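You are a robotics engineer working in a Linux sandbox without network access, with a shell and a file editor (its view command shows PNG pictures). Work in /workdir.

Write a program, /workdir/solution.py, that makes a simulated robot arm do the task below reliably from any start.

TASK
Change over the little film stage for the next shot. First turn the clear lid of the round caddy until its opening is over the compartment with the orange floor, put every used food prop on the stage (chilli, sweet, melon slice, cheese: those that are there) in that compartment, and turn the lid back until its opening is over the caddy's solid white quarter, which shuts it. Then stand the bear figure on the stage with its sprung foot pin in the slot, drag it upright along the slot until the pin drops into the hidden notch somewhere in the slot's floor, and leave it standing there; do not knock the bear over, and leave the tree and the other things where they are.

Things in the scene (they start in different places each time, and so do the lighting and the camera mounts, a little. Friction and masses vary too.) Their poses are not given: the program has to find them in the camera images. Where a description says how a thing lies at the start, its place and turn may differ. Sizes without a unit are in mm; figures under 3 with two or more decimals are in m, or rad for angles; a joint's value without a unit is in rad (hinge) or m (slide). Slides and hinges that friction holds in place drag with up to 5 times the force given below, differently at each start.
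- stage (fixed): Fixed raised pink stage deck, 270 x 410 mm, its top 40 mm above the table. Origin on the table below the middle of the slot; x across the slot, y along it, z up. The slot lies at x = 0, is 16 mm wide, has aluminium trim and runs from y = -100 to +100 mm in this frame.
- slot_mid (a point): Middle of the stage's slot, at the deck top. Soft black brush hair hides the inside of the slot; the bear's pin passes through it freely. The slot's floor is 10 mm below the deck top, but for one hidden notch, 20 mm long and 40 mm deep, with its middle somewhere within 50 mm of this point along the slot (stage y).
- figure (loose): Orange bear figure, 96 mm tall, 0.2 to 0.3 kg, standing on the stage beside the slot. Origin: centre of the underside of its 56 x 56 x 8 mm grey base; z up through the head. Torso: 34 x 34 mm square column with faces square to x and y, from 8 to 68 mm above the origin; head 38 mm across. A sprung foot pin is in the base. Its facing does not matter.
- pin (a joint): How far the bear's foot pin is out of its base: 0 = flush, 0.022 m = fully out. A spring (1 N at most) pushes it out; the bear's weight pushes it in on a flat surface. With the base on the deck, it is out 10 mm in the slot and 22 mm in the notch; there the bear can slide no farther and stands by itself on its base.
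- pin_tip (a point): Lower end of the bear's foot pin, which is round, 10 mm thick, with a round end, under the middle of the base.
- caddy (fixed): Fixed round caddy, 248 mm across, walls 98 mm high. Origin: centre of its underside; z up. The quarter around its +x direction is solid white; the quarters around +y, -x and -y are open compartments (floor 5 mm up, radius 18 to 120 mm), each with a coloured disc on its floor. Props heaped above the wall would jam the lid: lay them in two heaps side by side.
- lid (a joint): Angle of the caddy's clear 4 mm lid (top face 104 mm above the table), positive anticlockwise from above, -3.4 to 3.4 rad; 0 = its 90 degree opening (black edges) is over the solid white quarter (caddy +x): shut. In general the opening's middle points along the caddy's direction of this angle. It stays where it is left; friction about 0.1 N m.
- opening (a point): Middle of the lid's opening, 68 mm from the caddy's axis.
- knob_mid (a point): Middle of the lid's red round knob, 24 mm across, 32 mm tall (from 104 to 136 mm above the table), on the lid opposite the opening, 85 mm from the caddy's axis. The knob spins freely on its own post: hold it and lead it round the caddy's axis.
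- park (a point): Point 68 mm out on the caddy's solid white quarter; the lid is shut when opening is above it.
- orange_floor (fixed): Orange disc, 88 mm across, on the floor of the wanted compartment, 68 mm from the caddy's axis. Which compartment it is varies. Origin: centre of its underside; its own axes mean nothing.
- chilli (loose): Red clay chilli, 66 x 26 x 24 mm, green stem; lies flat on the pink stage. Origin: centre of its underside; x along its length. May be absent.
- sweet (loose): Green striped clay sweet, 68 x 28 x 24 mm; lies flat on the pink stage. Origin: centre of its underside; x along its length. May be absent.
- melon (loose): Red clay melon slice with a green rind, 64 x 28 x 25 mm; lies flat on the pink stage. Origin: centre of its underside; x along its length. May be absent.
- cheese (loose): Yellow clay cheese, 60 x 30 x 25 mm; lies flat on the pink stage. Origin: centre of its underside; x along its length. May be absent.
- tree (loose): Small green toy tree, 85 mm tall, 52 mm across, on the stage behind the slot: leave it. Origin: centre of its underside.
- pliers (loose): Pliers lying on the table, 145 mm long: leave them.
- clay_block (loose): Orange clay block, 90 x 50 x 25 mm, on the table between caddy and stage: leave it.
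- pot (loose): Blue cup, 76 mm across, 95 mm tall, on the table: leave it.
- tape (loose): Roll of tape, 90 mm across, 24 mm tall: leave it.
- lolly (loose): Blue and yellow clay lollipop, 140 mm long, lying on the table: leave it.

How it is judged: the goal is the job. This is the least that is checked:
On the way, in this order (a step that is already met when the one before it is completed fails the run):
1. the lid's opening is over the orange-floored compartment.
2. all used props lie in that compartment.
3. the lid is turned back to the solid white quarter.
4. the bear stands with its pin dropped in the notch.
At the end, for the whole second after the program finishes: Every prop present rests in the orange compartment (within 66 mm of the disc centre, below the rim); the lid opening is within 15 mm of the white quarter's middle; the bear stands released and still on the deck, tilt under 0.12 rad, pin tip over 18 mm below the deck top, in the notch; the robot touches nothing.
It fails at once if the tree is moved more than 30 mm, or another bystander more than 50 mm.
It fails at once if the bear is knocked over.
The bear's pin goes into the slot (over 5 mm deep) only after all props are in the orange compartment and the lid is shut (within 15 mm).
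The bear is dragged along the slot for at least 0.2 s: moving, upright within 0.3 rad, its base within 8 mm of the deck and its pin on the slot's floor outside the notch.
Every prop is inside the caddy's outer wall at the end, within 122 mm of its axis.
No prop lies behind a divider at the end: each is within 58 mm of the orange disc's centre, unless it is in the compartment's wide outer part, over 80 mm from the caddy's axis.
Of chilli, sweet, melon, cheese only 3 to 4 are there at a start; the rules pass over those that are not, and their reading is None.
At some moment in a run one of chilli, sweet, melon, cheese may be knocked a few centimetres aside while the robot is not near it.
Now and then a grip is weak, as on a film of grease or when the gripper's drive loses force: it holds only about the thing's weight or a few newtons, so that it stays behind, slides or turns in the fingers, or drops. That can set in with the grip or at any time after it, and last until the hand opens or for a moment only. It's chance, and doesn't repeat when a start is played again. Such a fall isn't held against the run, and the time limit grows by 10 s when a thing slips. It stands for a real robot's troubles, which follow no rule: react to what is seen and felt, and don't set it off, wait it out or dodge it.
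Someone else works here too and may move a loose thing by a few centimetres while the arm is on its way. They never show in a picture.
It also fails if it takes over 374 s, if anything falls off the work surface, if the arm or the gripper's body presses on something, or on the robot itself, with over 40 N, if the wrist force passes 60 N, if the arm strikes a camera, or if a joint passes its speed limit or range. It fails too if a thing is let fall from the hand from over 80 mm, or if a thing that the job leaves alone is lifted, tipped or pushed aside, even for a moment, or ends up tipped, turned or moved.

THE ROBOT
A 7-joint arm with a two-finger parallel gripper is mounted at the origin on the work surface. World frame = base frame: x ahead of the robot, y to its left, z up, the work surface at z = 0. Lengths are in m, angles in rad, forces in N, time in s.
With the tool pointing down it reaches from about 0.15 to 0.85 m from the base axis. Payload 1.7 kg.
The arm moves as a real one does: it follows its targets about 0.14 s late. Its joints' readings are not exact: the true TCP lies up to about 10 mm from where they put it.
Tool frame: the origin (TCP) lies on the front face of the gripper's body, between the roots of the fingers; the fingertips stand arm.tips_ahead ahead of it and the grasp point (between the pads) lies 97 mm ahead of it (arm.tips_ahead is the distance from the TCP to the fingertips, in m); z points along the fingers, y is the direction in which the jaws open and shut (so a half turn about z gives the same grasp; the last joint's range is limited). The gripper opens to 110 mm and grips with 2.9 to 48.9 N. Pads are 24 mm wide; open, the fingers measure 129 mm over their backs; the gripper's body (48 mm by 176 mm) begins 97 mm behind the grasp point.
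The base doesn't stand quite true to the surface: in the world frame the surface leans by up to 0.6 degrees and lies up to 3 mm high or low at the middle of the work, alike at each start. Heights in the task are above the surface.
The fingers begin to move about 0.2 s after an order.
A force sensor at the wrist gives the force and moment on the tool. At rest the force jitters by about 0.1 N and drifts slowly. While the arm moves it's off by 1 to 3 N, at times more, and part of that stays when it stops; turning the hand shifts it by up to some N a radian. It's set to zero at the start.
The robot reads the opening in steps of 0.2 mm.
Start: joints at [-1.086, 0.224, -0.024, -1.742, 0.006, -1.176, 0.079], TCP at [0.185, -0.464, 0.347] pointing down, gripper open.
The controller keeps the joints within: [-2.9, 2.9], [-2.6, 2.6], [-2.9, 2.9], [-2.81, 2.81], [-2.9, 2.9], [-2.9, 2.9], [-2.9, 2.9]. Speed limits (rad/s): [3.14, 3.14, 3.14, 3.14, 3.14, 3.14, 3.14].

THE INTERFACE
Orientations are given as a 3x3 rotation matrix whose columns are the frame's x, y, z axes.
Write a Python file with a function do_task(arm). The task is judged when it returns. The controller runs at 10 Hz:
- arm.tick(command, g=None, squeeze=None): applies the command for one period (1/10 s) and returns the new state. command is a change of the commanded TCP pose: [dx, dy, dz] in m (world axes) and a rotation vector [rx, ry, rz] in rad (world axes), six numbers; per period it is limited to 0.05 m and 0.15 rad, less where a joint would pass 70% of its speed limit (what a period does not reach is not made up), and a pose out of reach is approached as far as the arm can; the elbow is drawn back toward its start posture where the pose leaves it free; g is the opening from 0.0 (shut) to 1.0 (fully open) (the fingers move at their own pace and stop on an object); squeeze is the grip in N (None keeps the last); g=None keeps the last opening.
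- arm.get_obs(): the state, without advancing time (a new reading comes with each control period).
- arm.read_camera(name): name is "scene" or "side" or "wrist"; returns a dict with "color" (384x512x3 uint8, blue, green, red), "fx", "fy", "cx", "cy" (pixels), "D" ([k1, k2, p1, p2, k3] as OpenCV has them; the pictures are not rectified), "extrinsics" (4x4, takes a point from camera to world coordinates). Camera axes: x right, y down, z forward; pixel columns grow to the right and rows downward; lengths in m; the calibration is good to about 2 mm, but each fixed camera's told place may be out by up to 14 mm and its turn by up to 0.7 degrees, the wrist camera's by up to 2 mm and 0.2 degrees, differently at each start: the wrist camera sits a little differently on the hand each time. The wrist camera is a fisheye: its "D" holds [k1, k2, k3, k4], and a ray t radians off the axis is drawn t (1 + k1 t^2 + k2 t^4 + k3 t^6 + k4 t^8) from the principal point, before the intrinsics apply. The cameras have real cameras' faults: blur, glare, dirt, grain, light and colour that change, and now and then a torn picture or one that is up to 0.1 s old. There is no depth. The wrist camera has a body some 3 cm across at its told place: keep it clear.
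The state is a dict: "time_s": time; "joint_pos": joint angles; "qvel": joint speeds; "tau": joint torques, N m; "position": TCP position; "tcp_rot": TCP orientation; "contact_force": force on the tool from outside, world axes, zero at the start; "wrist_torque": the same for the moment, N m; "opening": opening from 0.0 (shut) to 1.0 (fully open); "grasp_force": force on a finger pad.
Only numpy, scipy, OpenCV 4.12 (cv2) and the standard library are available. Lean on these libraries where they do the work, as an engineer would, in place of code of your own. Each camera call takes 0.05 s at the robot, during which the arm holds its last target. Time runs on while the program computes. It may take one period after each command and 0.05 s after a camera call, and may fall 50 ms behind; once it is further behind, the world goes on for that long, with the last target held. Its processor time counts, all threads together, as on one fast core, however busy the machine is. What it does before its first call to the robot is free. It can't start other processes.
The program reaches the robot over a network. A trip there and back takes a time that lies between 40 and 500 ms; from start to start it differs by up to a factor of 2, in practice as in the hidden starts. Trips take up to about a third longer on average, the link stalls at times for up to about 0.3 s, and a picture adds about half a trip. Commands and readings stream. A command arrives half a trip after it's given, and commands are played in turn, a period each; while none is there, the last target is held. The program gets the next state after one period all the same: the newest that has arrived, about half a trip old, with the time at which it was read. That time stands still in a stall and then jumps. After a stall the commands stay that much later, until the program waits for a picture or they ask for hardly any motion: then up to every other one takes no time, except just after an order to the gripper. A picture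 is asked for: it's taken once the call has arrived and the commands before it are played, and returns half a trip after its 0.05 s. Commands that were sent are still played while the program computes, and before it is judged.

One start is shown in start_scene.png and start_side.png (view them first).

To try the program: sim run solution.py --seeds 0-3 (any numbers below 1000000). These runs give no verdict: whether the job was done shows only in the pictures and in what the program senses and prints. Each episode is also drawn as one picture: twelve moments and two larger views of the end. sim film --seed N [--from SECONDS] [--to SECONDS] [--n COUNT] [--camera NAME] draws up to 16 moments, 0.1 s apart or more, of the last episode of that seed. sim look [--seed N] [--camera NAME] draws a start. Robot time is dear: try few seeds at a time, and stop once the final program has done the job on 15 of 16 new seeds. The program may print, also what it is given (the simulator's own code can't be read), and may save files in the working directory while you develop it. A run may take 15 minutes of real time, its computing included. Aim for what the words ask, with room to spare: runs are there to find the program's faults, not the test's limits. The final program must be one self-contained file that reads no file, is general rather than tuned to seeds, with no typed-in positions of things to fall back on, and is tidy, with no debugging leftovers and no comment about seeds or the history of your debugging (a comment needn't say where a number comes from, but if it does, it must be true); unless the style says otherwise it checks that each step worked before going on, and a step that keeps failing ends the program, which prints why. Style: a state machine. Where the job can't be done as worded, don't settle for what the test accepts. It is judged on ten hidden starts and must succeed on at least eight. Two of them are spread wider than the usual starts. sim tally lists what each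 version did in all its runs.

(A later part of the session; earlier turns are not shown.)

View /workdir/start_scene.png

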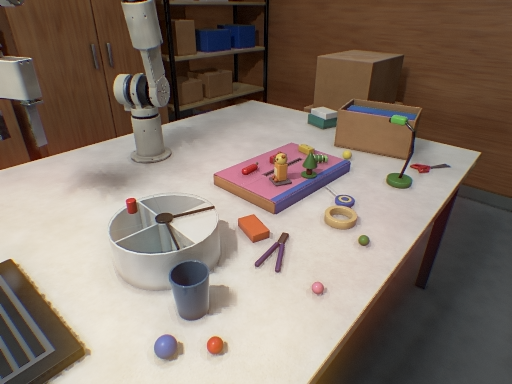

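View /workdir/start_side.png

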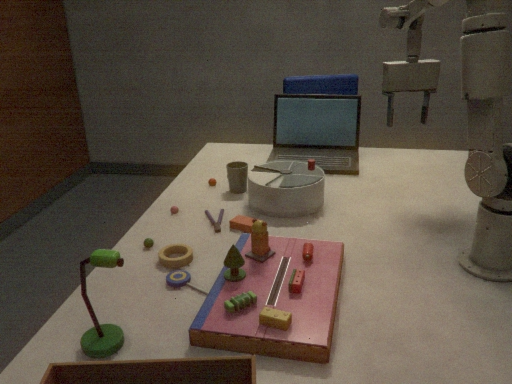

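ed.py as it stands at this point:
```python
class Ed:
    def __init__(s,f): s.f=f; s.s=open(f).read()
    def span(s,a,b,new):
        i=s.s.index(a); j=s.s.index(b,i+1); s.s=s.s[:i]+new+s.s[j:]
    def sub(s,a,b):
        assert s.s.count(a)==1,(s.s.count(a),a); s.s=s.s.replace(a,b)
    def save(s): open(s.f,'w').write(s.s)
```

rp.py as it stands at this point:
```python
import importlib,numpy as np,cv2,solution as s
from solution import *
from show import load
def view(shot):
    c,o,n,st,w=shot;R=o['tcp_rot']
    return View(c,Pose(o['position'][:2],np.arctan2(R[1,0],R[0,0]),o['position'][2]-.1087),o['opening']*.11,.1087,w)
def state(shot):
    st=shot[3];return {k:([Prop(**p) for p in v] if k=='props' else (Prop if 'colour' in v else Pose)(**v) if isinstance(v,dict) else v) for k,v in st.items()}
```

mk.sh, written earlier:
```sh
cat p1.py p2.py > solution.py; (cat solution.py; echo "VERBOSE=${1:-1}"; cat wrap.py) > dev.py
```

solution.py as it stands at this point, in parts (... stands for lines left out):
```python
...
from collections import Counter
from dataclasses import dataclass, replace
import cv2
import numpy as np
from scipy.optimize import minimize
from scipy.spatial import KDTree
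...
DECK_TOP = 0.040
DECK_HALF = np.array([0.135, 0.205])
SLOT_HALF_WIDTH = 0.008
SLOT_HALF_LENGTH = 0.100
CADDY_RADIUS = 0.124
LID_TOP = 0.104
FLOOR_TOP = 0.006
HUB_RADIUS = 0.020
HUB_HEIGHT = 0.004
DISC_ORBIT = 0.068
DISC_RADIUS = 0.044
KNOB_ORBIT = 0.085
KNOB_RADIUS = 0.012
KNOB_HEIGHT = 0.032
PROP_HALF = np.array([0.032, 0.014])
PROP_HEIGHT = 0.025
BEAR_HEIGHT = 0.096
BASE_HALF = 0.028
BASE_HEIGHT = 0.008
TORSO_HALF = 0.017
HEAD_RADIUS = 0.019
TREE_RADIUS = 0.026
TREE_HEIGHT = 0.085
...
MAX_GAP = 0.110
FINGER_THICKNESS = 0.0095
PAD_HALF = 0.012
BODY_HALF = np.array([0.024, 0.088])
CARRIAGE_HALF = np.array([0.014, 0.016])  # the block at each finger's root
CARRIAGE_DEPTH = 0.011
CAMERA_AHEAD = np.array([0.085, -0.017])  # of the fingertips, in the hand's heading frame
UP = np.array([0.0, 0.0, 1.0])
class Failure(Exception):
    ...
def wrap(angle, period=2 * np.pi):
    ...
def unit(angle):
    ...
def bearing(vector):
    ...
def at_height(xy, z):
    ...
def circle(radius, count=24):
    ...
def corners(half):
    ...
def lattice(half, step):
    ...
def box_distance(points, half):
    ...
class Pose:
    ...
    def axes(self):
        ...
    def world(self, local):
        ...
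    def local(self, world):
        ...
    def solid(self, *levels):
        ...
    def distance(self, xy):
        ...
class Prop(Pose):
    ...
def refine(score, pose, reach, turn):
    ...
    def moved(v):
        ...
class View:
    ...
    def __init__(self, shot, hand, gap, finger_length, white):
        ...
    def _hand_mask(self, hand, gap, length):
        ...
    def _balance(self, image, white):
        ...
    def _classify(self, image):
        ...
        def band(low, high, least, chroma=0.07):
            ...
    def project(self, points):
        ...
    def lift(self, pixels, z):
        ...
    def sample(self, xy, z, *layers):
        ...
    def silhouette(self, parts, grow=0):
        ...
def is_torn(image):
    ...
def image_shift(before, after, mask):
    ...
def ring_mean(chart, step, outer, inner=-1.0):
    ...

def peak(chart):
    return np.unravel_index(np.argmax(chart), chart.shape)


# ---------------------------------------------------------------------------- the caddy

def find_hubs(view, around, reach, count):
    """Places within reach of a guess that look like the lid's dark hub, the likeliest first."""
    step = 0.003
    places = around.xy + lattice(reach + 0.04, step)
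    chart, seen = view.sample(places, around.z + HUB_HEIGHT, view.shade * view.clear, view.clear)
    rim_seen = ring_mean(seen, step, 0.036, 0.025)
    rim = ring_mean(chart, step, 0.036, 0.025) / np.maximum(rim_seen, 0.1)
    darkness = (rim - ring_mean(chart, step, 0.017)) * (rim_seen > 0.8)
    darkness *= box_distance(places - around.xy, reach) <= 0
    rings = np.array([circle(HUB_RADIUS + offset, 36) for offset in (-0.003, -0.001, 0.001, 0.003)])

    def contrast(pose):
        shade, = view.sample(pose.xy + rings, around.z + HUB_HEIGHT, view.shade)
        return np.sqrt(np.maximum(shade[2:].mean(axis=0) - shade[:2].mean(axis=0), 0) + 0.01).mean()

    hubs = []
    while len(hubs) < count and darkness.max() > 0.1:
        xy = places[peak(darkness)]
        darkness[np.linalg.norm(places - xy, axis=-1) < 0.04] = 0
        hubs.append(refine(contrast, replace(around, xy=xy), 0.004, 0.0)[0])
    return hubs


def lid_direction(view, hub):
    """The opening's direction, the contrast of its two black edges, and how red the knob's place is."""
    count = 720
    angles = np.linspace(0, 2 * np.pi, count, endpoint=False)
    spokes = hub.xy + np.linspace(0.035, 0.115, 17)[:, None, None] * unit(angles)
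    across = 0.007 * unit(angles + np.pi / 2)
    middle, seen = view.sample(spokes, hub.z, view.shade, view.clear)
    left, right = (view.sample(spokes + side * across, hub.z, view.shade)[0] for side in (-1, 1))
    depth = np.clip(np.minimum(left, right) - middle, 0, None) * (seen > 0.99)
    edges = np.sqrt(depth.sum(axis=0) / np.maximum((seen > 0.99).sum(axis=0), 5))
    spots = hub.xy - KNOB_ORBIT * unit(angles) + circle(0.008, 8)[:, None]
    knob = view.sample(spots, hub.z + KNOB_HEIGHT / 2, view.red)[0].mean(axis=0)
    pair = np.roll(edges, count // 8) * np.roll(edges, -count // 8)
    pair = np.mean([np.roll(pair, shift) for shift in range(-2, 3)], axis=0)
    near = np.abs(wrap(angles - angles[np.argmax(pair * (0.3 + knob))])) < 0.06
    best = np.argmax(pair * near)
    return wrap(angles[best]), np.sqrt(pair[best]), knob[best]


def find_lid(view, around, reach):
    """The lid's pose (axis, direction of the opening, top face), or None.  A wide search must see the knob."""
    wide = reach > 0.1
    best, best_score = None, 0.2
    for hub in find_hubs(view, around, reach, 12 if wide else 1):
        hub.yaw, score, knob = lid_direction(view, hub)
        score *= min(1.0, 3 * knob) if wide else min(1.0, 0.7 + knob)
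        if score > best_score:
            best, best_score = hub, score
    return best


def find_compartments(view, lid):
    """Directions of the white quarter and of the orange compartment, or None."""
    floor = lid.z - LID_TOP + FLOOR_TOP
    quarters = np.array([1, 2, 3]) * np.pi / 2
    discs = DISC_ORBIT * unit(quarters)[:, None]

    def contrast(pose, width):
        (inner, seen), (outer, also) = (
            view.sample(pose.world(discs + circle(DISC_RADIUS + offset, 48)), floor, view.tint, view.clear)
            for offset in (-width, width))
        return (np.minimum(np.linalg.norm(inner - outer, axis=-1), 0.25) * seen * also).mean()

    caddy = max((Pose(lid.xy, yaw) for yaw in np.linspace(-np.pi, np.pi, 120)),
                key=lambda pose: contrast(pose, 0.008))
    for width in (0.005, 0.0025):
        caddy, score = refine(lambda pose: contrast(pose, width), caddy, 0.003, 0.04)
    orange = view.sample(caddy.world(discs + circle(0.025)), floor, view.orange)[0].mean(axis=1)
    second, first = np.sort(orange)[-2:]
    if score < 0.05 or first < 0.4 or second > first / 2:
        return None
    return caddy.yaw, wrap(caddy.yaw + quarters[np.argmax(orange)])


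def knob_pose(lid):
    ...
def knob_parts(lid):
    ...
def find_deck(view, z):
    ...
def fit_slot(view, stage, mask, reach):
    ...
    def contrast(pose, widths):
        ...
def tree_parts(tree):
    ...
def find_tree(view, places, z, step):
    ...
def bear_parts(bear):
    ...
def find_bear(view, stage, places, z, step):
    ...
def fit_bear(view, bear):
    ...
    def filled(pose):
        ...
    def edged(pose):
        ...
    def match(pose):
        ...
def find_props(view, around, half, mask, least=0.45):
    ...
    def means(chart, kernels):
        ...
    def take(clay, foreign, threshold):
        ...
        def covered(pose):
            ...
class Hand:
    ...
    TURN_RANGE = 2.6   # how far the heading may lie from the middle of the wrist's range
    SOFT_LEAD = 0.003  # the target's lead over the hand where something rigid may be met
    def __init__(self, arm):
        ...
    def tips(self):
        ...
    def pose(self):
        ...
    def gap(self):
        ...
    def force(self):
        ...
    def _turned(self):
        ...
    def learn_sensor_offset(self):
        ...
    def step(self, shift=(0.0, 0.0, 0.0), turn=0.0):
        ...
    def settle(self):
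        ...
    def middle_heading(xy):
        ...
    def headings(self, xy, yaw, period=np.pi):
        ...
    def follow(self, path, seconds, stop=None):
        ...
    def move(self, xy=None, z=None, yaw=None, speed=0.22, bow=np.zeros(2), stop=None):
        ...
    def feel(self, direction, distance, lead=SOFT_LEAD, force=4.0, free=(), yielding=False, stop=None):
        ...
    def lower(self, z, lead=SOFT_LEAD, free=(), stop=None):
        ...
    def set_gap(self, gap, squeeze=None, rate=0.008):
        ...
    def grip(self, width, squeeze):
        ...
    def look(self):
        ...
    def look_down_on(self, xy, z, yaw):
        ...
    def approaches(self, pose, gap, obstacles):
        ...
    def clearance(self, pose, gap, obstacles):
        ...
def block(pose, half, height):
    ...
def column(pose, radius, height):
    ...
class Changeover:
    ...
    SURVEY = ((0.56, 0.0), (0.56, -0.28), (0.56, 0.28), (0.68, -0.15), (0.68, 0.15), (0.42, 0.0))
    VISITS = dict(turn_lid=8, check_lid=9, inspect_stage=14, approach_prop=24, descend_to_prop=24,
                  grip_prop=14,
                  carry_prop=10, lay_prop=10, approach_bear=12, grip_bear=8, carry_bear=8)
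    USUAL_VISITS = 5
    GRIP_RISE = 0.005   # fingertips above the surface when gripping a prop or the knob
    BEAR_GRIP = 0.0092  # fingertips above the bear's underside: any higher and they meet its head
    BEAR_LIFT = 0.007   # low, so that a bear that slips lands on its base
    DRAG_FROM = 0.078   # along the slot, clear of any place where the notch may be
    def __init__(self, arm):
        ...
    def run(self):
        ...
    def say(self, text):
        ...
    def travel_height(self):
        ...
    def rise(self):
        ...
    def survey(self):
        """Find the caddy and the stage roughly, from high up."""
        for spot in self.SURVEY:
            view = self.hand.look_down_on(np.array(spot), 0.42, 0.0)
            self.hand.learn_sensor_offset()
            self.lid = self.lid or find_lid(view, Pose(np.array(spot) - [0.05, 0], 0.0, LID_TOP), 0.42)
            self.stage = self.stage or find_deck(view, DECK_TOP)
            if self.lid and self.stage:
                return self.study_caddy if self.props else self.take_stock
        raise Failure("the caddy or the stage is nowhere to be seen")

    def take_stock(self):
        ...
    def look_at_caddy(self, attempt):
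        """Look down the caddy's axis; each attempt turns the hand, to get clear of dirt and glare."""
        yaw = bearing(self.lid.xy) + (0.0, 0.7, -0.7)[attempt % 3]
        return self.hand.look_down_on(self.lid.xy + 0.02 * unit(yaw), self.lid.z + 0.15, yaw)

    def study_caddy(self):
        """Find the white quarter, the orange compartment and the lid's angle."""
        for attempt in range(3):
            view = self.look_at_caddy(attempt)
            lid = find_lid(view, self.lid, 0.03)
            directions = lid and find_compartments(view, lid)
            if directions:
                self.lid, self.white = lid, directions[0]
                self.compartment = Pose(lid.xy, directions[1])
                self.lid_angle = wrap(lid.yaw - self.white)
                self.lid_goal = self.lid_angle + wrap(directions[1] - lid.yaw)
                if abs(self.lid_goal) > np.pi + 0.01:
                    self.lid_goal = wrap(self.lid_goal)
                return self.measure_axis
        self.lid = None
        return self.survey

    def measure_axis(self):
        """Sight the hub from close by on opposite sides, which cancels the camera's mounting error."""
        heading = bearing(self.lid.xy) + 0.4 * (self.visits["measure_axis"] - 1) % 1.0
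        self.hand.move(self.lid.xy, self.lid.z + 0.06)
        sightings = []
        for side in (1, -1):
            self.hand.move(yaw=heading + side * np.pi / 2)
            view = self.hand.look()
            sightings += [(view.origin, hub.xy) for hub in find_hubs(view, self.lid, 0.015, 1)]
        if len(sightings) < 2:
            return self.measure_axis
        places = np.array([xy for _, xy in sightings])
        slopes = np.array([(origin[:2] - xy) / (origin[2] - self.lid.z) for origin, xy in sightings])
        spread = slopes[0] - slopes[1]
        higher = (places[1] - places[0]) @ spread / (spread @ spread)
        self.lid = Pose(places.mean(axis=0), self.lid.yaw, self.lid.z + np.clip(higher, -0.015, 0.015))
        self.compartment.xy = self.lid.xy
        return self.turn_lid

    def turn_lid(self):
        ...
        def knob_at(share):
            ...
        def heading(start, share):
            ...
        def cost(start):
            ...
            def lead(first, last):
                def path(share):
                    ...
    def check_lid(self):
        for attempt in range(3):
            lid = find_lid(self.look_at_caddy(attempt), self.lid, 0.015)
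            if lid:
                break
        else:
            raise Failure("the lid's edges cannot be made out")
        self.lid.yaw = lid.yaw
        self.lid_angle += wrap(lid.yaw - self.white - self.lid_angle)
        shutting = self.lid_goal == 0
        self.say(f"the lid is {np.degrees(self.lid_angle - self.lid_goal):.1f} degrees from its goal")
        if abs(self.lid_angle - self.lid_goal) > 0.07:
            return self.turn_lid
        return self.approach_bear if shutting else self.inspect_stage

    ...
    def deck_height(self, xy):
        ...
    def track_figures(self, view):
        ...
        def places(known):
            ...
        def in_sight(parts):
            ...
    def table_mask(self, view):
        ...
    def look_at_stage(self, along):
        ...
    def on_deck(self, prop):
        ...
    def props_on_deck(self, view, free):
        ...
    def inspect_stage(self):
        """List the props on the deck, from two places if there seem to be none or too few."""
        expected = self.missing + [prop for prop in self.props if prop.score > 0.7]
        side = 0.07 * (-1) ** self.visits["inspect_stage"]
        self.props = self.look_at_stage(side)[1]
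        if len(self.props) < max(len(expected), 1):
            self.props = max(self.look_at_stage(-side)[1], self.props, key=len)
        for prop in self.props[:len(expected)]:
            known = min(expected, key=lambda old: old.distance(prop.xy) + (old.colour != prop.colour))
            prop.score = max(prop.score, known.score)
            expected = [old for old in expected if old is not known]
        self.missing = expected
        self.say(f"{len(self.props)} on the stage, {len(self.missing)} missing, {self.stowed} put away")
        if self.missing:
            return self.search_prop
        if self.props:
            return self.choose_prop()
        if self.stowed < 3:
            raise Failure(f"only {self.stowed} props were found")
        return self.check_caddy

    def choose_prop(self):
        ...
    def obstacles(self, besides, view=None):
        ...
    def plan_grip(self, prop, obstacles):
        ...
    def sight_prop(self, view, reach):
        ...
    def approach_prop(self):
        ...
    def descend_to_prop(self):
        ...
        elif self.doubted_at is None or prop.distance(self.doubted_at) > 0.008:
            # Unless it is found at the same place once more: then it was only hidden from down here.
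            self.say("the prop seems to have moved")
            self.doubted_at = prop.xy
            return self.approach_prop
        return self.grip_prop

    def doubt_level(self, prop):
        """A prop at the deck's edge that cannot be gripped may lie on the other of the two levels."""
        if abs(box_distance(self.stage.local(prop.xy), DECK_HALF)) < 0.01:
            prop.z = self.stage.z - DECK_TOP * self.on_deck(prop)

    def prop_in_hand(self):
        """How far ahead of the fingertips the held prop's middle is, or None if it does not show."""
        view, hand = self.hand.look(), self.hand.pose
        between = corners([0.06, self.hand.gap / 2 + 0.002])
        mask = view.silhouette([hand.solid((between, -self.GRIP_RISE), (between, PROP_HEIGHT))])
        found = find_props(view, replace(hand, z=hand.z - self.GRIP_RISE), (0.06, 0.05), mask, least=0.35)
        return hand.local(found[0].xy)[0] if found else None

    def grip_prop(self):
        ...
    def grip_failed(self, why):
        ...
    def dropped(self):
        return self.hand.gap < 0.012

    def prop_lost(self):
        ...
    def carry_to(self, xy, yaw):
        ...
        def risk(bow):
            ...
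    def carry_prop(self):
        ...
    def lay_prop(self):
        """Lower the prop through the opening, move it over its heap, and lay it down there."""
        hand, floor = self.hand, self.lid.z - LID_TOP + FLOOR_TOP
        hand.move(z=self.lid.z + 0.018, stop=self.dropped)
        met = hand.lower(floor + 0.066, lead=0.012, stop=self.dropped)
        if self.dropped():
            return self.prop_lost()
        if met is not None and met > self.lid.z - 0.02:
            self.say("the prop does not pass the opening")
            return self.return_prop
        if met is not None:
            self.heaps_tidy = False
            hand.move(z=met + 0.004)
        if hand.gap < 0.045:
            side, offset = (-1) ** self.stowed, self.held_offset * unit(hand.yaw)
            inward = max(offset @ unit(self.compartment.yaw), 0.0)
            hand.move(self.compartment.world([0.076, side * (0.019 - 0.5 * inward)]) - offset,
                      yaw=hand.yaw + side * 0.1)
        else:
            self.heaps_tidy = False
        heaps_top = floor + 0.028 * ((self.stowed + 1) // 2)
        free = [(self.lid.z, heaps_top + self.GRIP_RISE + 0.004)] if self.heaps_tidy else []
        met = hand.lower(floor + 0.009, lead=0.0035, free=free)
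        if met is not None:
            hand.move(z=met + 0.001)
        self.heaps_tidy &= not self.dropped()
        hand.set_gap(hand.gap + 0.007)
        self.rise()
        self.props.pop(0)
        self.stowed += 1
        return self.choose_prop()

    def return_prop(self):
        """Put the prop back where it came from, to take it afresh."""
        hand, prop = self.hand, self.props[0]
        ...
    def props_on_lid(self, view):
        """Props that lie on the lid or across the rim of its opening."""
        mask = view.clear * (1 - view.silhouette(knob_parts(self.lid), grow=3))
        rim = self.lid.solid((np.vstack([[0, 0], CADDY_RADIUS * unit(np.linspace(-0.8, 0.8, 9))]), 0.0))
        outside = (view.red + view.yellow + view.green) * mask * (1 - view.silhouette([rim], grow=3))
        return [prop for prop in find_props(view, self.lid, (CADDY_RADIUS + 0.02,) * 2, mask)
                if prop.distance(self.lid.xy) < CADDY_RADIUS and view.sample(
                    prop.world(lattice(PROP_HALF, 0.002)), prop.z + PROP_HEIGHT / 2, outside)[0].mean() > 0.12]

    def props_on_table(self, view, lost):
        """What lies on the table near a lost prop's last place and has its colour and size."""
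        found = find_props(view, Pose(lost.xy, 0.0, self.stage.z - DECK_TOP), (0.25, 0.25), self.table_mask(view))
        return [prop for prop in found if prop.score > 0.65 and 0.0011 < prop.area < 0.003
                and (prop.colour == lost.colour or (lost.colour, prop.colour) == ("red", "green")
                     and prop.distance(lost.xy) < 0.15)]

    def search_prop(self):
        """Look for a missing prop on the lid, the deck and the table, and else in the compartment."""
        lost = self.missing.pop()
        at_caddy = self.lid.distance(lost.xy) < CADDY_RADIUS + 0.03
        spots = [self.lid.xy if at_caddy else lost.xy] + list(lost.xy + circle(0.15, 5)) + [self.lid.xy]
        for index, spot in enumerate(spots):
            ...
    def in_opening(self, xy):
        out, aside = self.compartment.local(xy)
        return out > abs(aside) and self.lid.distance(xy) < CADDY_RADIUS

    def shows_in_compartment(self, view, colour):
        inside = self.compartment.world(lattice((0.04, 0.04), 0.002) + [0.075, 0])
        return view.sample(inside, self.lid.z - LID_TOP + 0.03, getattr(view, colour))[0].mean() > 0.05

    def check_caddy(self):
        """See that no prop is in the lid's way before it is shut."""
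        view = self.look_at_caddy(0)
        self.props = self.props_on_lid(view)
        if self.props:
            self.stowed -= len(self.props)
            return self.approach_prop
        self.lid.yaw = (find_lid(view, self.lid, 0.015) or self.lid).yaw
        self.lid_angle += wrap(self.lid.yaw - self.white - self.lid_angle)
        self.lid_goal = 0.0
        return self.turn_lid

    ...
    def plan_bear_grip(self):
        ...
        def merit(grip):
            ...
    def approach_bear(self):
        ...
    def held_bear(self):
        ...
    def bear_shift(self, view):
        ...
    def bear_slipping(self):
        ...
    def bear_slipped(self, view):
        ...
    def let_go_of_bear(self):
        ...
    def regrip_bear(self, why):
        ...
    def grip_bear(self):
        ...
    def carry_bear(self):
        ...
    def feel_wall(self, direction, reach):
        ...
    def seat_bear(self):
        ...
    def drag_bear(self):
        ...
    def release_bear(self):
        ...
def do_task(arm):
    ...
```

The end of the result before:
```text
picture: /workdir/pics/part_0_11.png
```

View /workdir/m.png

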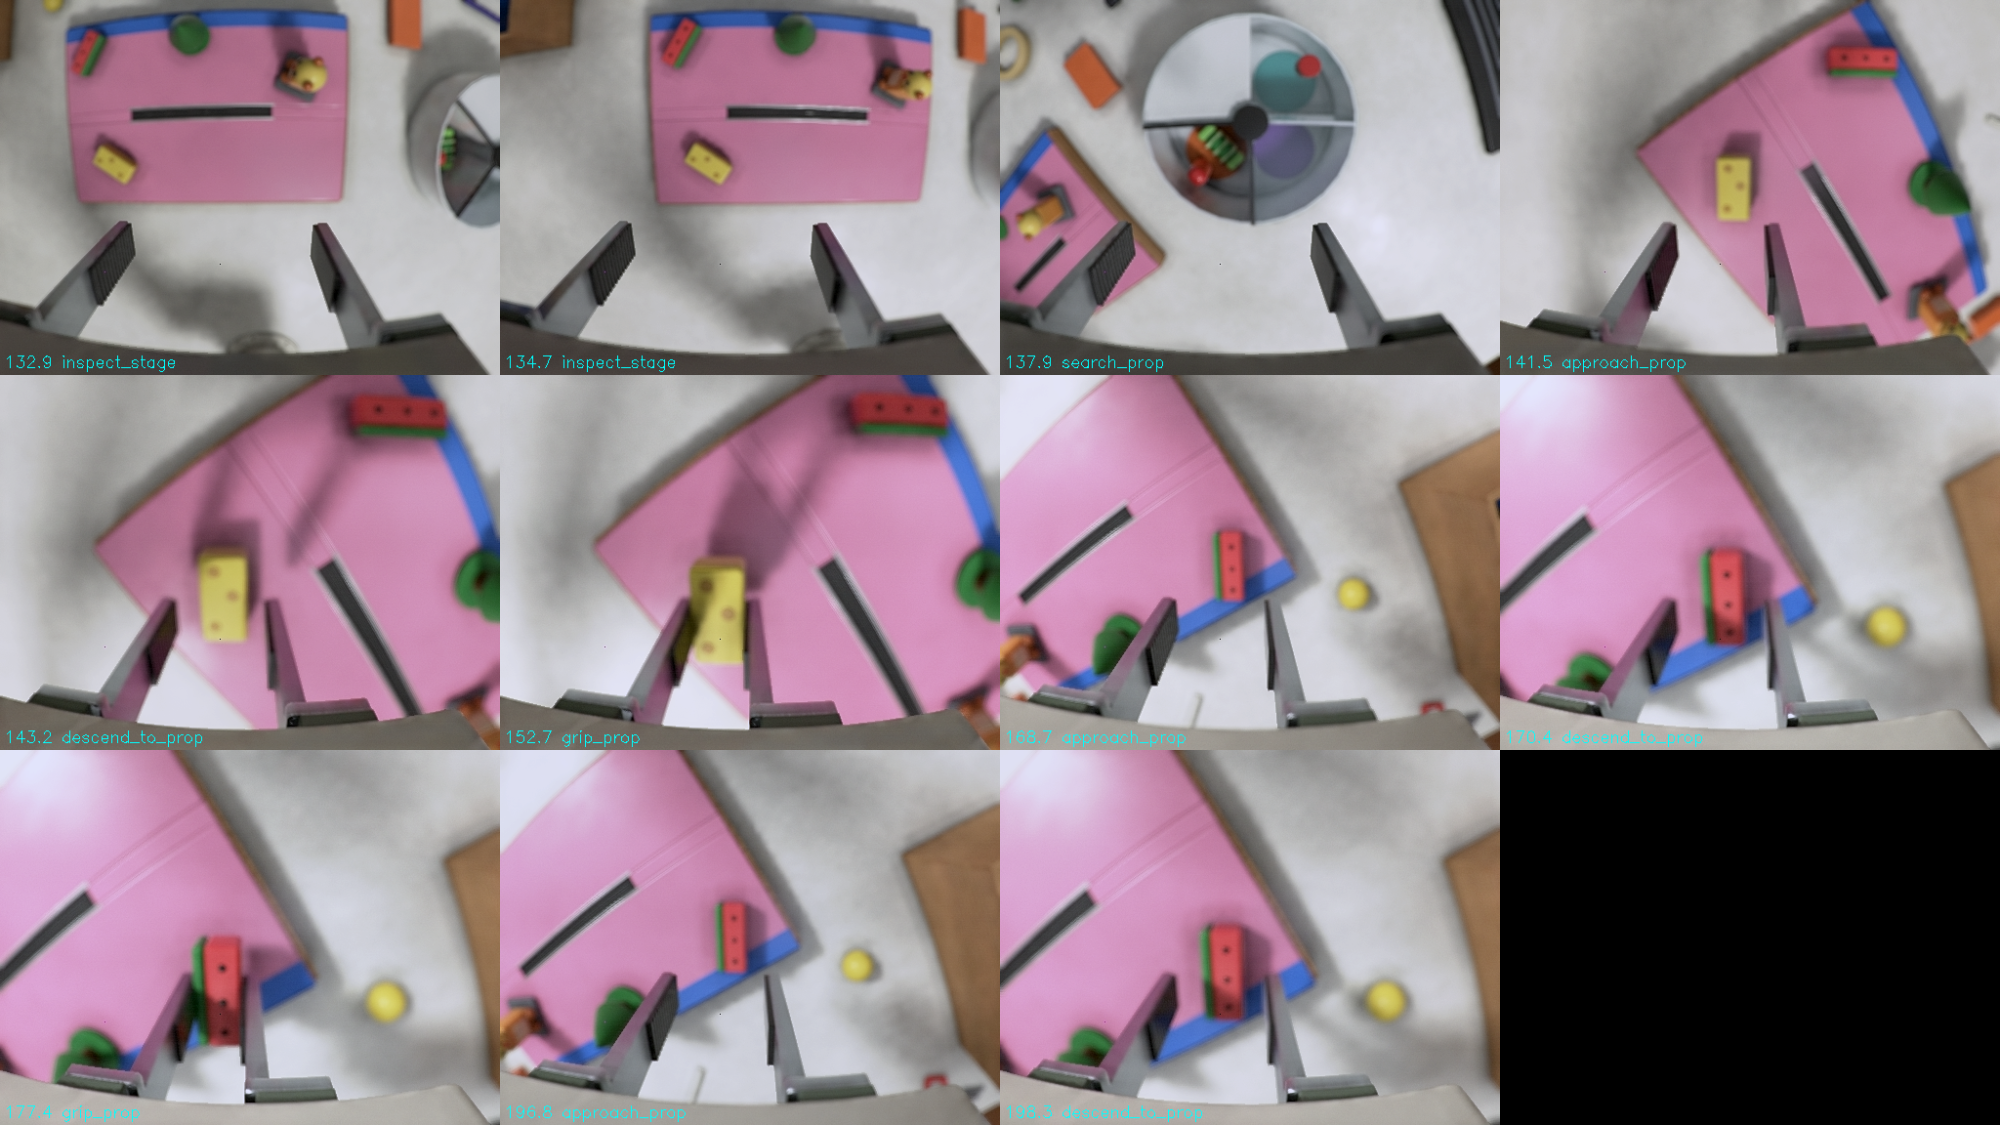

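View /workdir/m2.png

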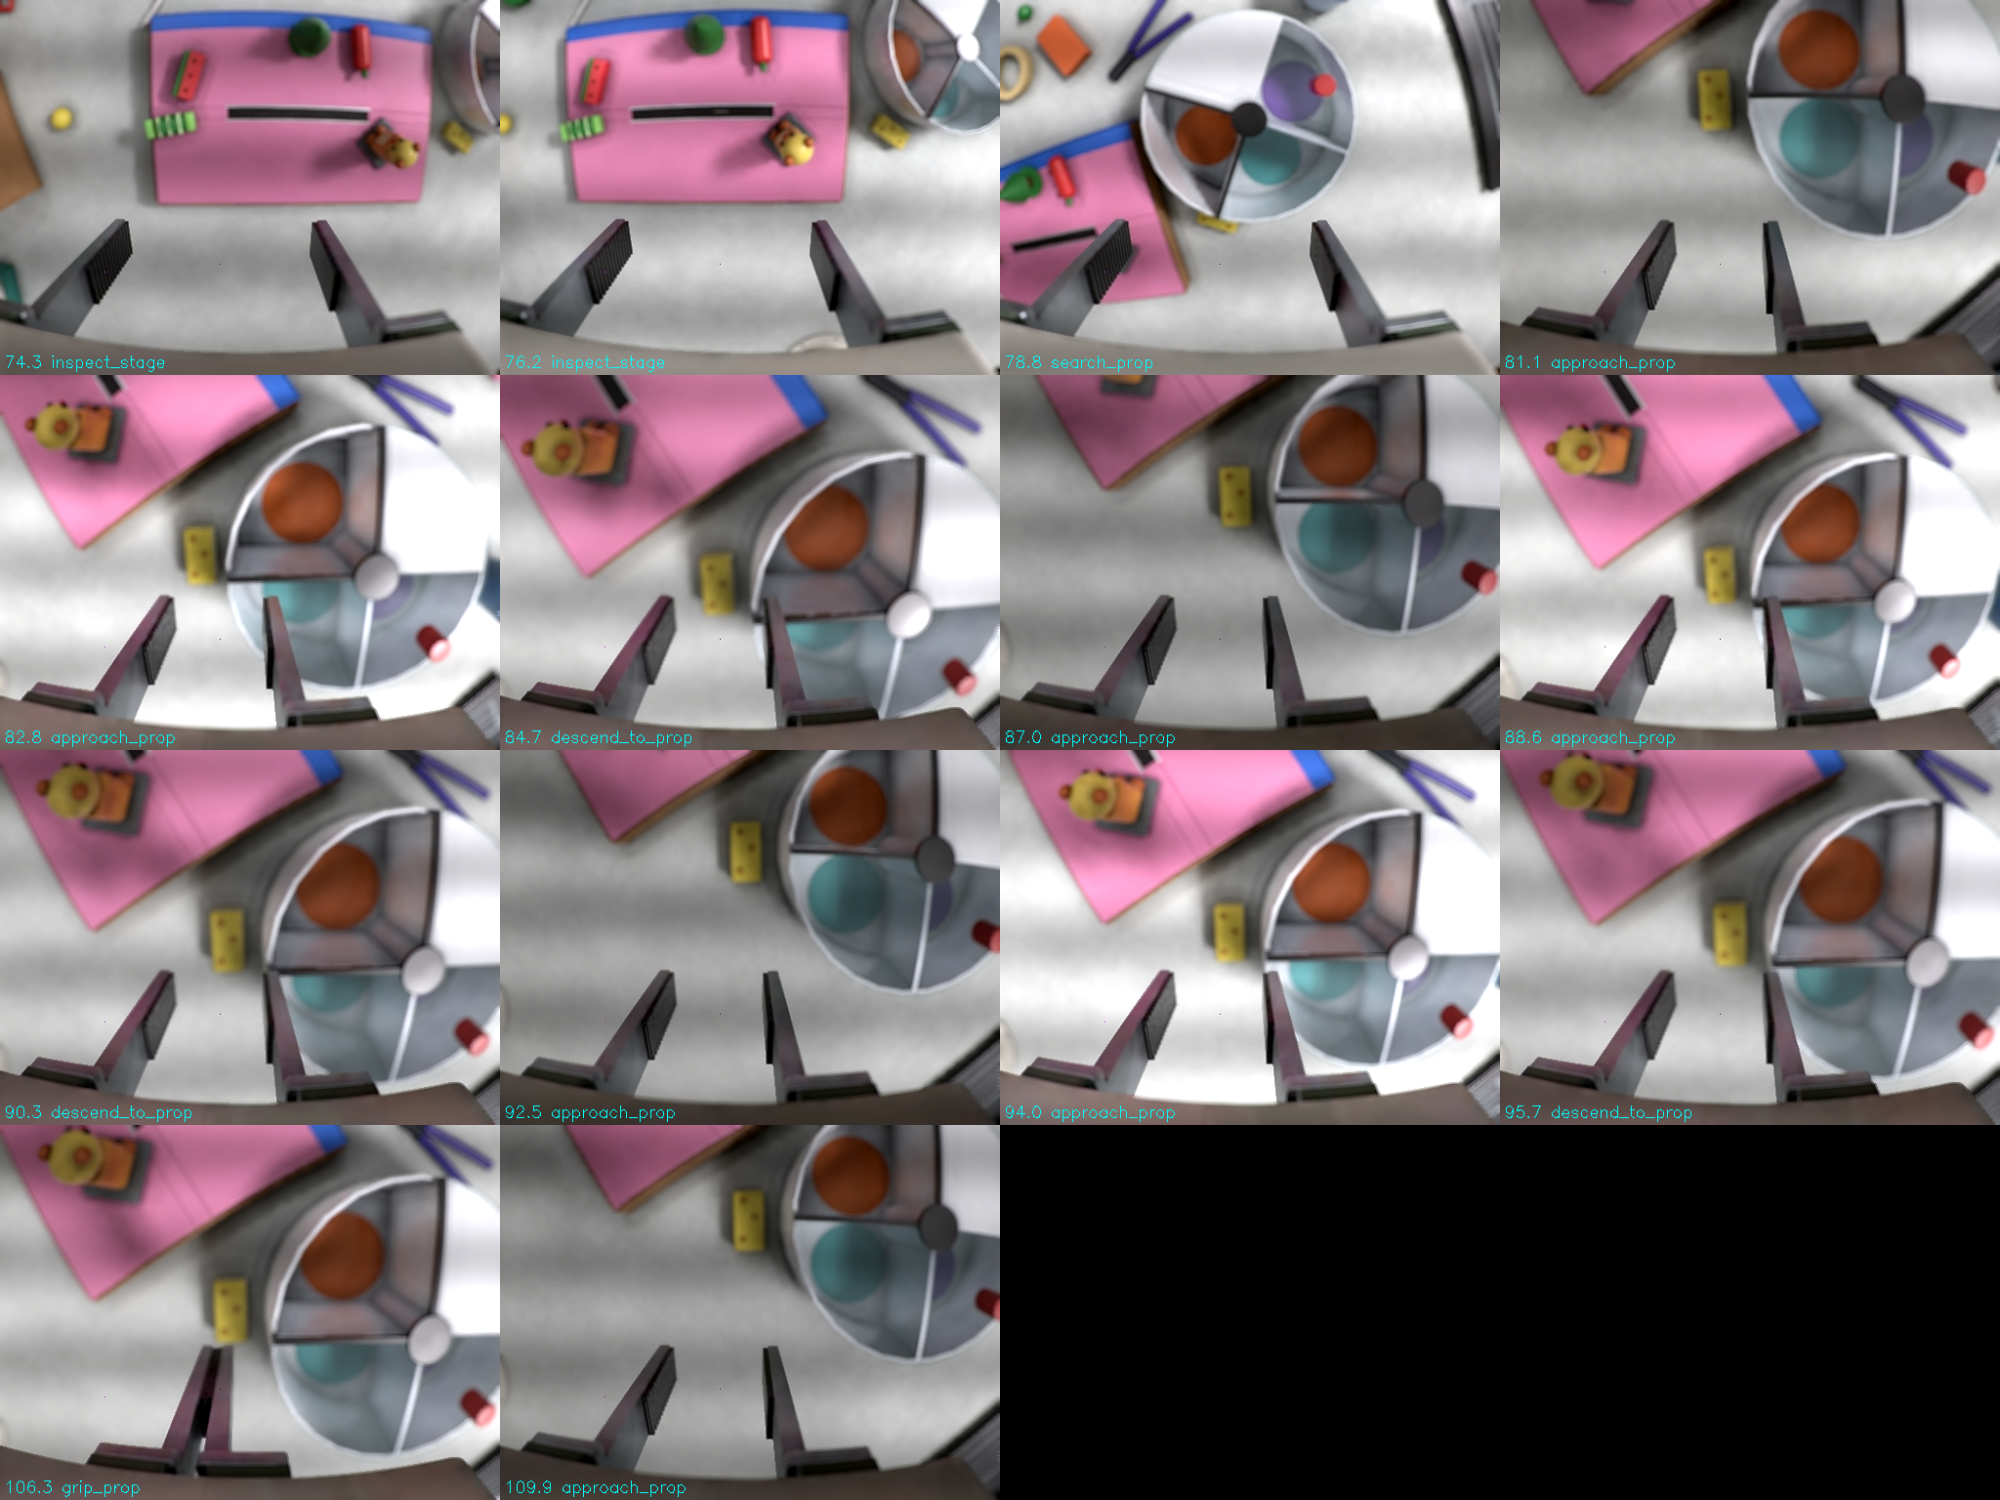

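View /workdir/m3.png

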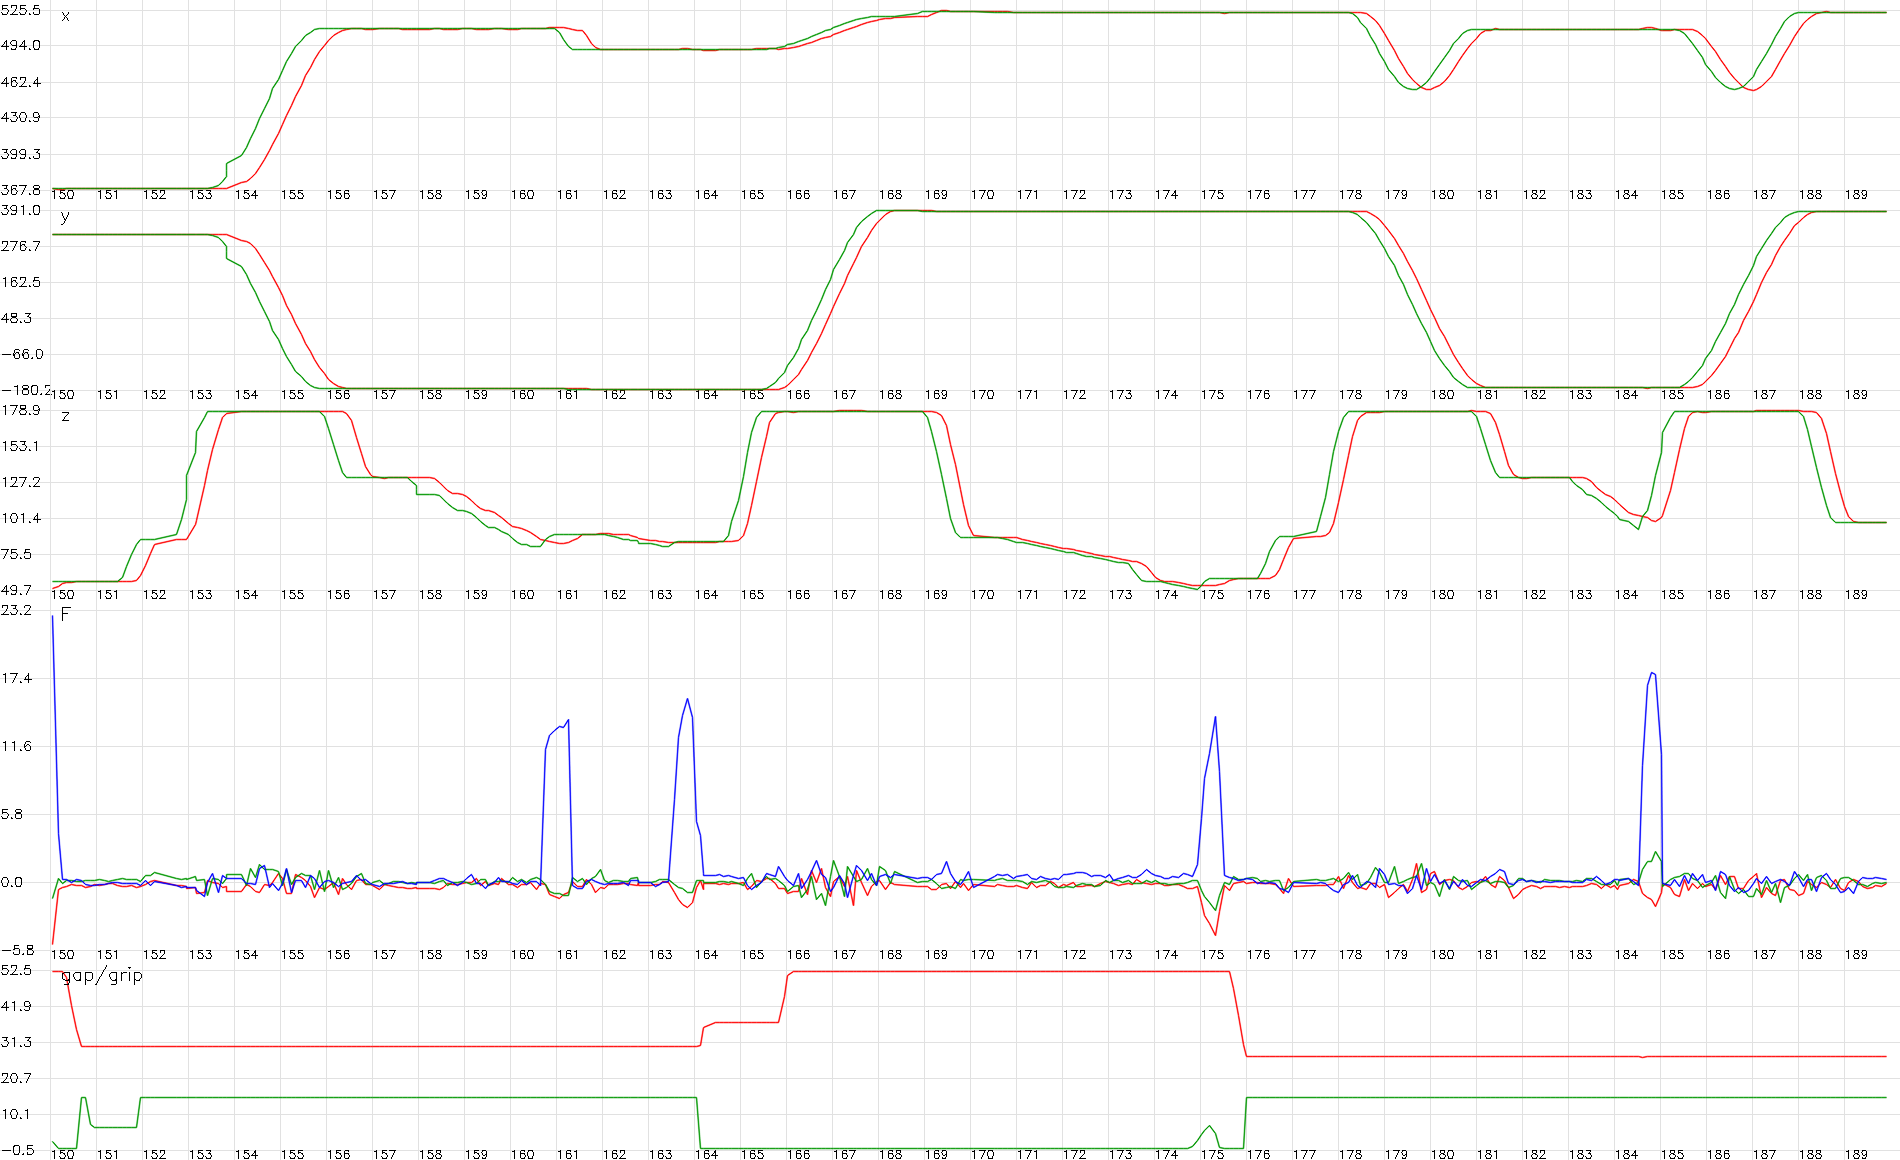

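```bash
cd /workdir; python3 - <<'E'
from ed import Ed
e=Ed('p1.py')
e.sub("""        hubs.append(refine(contrast, replace(around, xy=xy), 0.004, 0.0)[0])
""","""        hub, score = refine(contrast, replace(around, xy=xy), 0.004, 0.0)
        if score > 0.4:
            hubs.append(hub)
""")
e.sub("    while len(hubs) < count and darkness.max() > 0.1:\n","    for _ in range(count):\n        if darkness.max() < 0.1:\n            break\n")
e.save()
E
sh mk.sh; sed 's/if score > 0.4:/hub.sc=score\n        if True:/' solution.py > old.py
cat > t8.py <<'E'
from rp import *
import glob,old
A=[];ims=[]
for f in sorted(glob.glob('d/r_*')):
  T,S=load(f);L=[state(sh)['lid'] for sh in S if sh[2][-1]=='check_lid']
  if not L: continue
  L=old.Pose(L[0].xy,0,L[0].z)
  for sh in S:
    c,o=sh[:2]
    if np.linalg.norm(c['extrinsics'][:2,3]-L.xy)>.2 or sh[2][-1] in('survey',): continue
    v=view(sh)
    if v.sample(L.xy+circle(.036)[None],L.z,v.clear)[0].min()<1: continue
    h=old.find_hubs(v,L,.015,1)
    A.append((h[0].sc if h else 0,h[0].distance(L.xy)*1e3 if h else -1,sh[2][-1]))
A.sort();print(len(A));print([(round(float(a),2),round(b,1),c[:7]) for a,b,c in A[:40]]);print(sorted([(round(b,1),round(float(a),2),c[:7]) for a,b,c in A])[-12:])
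E
python3 t8.py
```

```text
190
[(0.0, -1, 'approac'), (0.0, -1, 'approac'), (0.0, -1, 'approac'), (0.0, -1, 'approac'), (0.0, -1, 'approac'), (0.0, -1, 'descend'), (0.0, -1, 'descend'), (0.0, -1, 'descend'), (0.0, -1, 'descend'), (0.0, -1, 'descend'), (0.0, -1, 'descend'), (0.0, -1, 'descend'), (0.0, -1, 'descend'), (0.0, -1, 'descend'), (0.0, -1, 'descend'), (0.0, -1, 'descend'), (0.0, -1, 'descend'), (0.0, -1, 'descend'), (0.0, -1, 'descend'), (0.0, -1, 'descend'), (0.0, -1, 'descend'), (0.0, -1, 'descend'), (0.0, -1, 'descend'), (0.0, -1, 'descend'), (0.0, -1, 'grip_pr'), (0.0, -1, 'grip_pr'), (0.0, -1, 'grip_pr'), (0.0, -1, 'grip_pr'), (0.0, -1, 'grip_pr'), (0.0, -1, 'grip_pr'), (0.0, -1, 'grip_pr'), (0.32, 6.9, 'approac'), (0.33, 12.2, 'grip_pr'), (0.33, 18.9, 'approac'), (0.33, 19.3, 'descend'), (0.33, 19.3, 'grip_pr'), (0.34, 7.8, 'grip_pr'), (0.36, 15.8, 'approac'), (0.36, 30.8, 'approac'), (0.37, 30.8, 'approac')]
[(12.2, 0.33, 'grip_pr'), (15.8, 0.36, 'approac'), (18.9, 0.33, 'approac'), (19.3, 0.33, 'descend'), (19.3, 0.33, 'grip_pr'), (21.3, 0.52, 'check_c'), (21.9, 0.49, 'check_c'), (30.8, 0.36, 'approac'), (30.8, 0.37, 'approac'), (33.1, 0.4, 'descend'), (33.3, 0.39, 'descend'), (34.8, 0.4, 'descend')]
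```

```bash
cd /workdir; python3 - <<'E'
from ed import Ed
e=Ed('p1.py')
e.span("def find_hubs","def lid_direction",'''def find_hub(view, around):
    """The lid's dark round hub within about 15 mm of a guess, or None."""
    rings = np.array([circle(HUB_RADIUS + offset, 36) for offset in (-0.003, -0.001, 0.001, 0.003)])

    def contrast(pose):
        shade, = view.sample(pose.xy + rings, around.z + HUB_HEIGHT, view.shade)
        return np.sqrt(np.clip(shade[2:].mean(axis=0) - shade[:2].mean(axis=0), 0.01, 1.0)).mean()

    start = max((replace(around, xy=xy) for xy in around.xy + lattice(0.015, 0.003).reshape(-1, 2)), key=contrast)
    hub, score = refine(contrast, start, 0.003, 0.0)
    return hub if score > 0.42 else None


''')
e.span("def find_lid","def find_compartments",'''def find_lid(view, around):
    """The lid's pose (axis, direction of the opening, top face) near a guess of its axis, or None."""
    lid = find_hub(view, around)
    if not lid:
        return None
    lid.yaw, edges, knob = lid_direction(view, lid)
    return lid if edges * min(1.0, 0.7 + knob) > 0.2 else None


def search_lid(view, around, reach):
    """The lid's pose anywhere within reach: a dark spot with two black edges and a red knob."""
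    step = 0.003
    places = around.xy + lattice(reach, step)
    chart, seen = view.sample(places, around.z + HUB_HEIGHT, view.shade * view.clear, view.clear)
    rim_seen = ring_mean(seen, step, 0.036, 0.025)
    rim = ring_mean(chart, step, 0.036, 0.025) / np.maximum(rim_seen, 0.1)
    darkness = (rim - ring_mean(chart, step, 0.017)) * (rim_seen > 0.8)
    best, best_score = None, 0.2
    for _ in range(12):
        xy = places[peak(darkness)]
        darkness[np.linalg.norm(places - xy, axis=-1) < 0.04] = 0
        lid = replace(around, xy=xy)
        lid.yaw, edges, knob = lid_direction(view, lid)
        if edges * min(1.0, 3 * knob) > best_score:
            best, best_score = lid, edges * min(1.0, 3 * knob)
    return best


''')
e.save()
e=Ed('p2.py')
e.sub("find_lid(view, Pose(np.array(spot) - [0.05, 0], 0.0, LID_TOP), 0.42)","search_lid(view, Pose(np.array(spot) - [0.05, 0], 0.0, LID_TOP), 0.45)")
e.sub("find_lid(view, self.lid, 0.03)","find_lid(view, self.lid)")
e.sub("find_lid(self.look_at_caddy(attempt), self.lid, 0.015)","find_lid(self.look_at_caddy(attempt), self.lid)")
e.sub("(find_lid(view, self.lid, 0.015) or self.lid)","(find_lid(view, self.lid) or self.lid)")
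e.span("        heading = bearing(self.lid.xy) + 0.4","        places = np.array([xy",'''        heading = bearing(self.lid.xy) + (0.0, 0.8, -0.8, 0.4, -0.4)[self.visits["measure_axis"] - 1]
        self.hand.move(self.lid.xy, self.lid.z + 0.06)
        sightings = []
        for side in (1, -1):
            self.hand.move(yaw=heading + side * np.pi / 2)
            view = self.hand.look()
            hub = find_hub(view, self.lid)
            if not hub:
                return self.measure_axis
            sightings.append((view.origin, hub.xy))
''')
e.sub("""        spread = slopes[0] - slopes[1]
""","""        if self.lid.distance(places.mean(axis=0)) > 0.008:
            return self.measure_axis
        spread = slopes[0] - slopes[1]
""")
e.sub("""        return self.hand.look_down_on(self.lid.xy + 0.02 * unit(yaw), self.lid.z + 0.15, yaw)""","""        aside = (0.0, 0.045, -0.045)[attempt % 3] * unit(yaw + np.pi / 2)
        return self.hand.look_down_on(self.lid.xy + 0.02 * unit(yaw) + aside, self.lid.z + 0.15, yaw)""")
e.sub("each attempt turns the hand, to get clear of dirt and glare","each attempt turns and shifts the hand, to get clear of dirt and glare")
e.sub("return self.hand.gap < 0.012","return self.hand.gap < 0.015")
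e.span("    def doubt_level","    def prop_in_hand",'''    def doubt_level(self, prop):
        """A prop that cannot be gripped at the edge of the deck or the lid may lie on the other level."""
        if prop.z > self.stage.z + DECK_TOP:
            if self.lid.distance(prop.xy) > CADDY_RADIUS - 0.01:
                prop.z = self.stage.z - DECK_TOP
        elif abs(box_distance(self.stage.local(prop.xy), DECK_HALF)) < 0.01:
            prop.z = self.stage.z - DECK_TOP * self.on_deck(prop)

''')
e.span("        mask = view.clear * (1 - view.silhouette(knob_parts(self.lid), grow=3))","        return [prop for prop in find_props(view, self.lid",'''        mask = view.clear * (1 - view.silhouette(knob_parts(self.lid), grow=3))
        opening = np.vstack([[0, 0], CADDY_RADIUS * unit(np.linspace(-0.8, 0.8, 9))])
        top = view.silhouette([self.lid.solid((circle(CADDY_RADIUS - 0.006), 0.0))])
        top *= 1 - view.silhouette([self.lid.solid((opening, 0.0))], grow=3)
        outside = (view.red + view.yellow + view.green) * mask * top
''')
e.span("        if hand.gap < 0.045:","        self.heaps_tidy &=",'''        heaps_top = floor + 0.028 * ((self.stowed + 1) // 2)
        offset, yaw, crosswise = self.held_offset * unit(hand.yaw), hand.yaw, hand.gap > 0.045
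        self.heaps_tidy &= not crosswise
        for side in (0,) if crosswise else ((-1) ** self.stowed, -(-1) ** self.stowed):
            inward = max(offset @ unit(self.compartment.yaw), 0.0)
            hand.move(self.compartment.world([0.076, side * (0.019 - 0.5 * inward)]) - offset, yaw=yaw + side * 0.1)
            free = [(self.lid.z, heaps_top + self.GRIP_RISE + 0.004)] if self.heaps_tidy else []
            met = hand.lower(floor + 0.009, lead=0.0035, free=free)
            if met is None or met < floor + 0.064:
                break
            self.heaps_tidy = False  # this heap is too high for the lid: try the other
            hand.move(z=met + 0.004)
        if met is not None:
            hand.move(z=met + 0.001)
''')
e.save()
E
sh mk.sh; sed 's/    return hub if score > 0.42 else None/    hub.sc=score; return hub/' solution.py > old.py
sed -i 's/h=old.find_hubs(v,L,.015,1)/h=[old.find_hub(v,L)]/; s/^A.sort.*/A.sort();print(len(A));print("good",[(round(float(a),2),c[:7]) for a,b,c in A if b<5][:25]);print("bad",[(round(float(a),2),round(b),c[:7]) for a,b,c in A if b>=5][-12:])/' t8.py; python3 t8.py
cat > t9.py <<'E'
from rp import *
import glob
for f in sorted(glob.glob('d/r_*')):
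  T,S=load(f);L=[state(sh)['lid'] for sh in S if sh[2][-1]=='check_lid']
  if not L: continue
  out=[]
  for sh in S:
    if sh[2][-1]=='survey':
        v=view(sh);l=search_lid(v,Pose(v.origin[:2]-[.05,0],0,.104),.45);out.append(l and round(l.distance(L[0].xy)*1e3,1))
    if sh[2][-1] in('check_caddy','search_prop'):
        j=Changeover.__new__(Changeover);j.lid=state(sh)['lid'];out.append((sh[2][-1][:3],len(j.props_on_lid(view(sh)))))
  print(f,out)
E
python3 t9.py
```

```text
190
good [(0.37, 'measure'), (0.42, 'search_'), (0.42, 'search_'), (0.43, 'approac'), (0.47, 'approac'), (0.49, 'check_c'), (0.49, 'approac'), (0.49, 'approac'), (0.49, 'approac'), (0.51, 'measure'), (0.52, 'measure'), (0.53, 'approac'), (0.53, 'approac'), (0.53, 'measure'), (0.53, 'measure'), (0.54, 'check_l'), (0.54, 'check_c'), (0.55, 'check_c'), (0.55, 'check_l'), (0.57, 'approac'), (0.57, 'check_c'), (0.57, 'approac'), (0.58, 'approac'), (0.58, 'measure'), (0.59, 'check_c')]
bad [(0.34, 8, 'approac'), (0.34, 16, 'approac'), (0.35, 33, 'descend'), (0.36, 31, 'approac'), (0.38, 34, 'descend'), (0.38, 33, 'descend'), (0.38, 33, 'descend'), (0.38, 34, 'descend'), (0.39, 38, 'approac'), (0.39, 35, 'descend'), (0.41, 39, 'descend'), (0.44, 39, 'descend')]
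d/r_218283221.pkl [4.5, ('che', 0)]
d/r_219014897.pkl [5.8, ('che', 0)]
d/r_219050897.pkl [2.9, ('che', 0)]
d/r_219059491.pkl [4.6, ('che', 0)]
d/r_219157032.pkl [4.8, ('che', 0)]
d/r_219713325.pkl [3.5, ('che', 0)]
d/r_219726660.pkl [2.7, ('che', 0)]
d/r_219777253.pkl [2.9, ('sea', 0), ('che', 0)]
d/r_220152547.pkl [4.0, ('che', 0)]
d/r_220158352.pkl [507.6, 507.4, ('sea', 0), ('che', 0)]
d/r_220167939.pkl [2.1, ('che', 0)]
d/r_220194008.pkl [4.2, ('che', 0)]
d/r_220513052.pkl [1.7, ('che', 0)]
d/r_220533036.pkl [311.8, 1.5, ('che', 0)]
d/r_220577648.pkl [3.5, ('che', 0)]
d/r_220601257.pkl [1.9, ('sea', 0), ('che', 0)]
d/r_221434568.pkl [1.4, ('sea', 0), ('sea', 0)]
d/r_221648080.pkl [5.6, ('sea', 1), ('sea', 0), ('che', 0)]
d/r_222181003.pkl [311.8, 1.5, ('sea', 0)]
d/r_222212099.pkl [1.5, ('sea', 0), ('sea', 0), ('sea', 0)]
```

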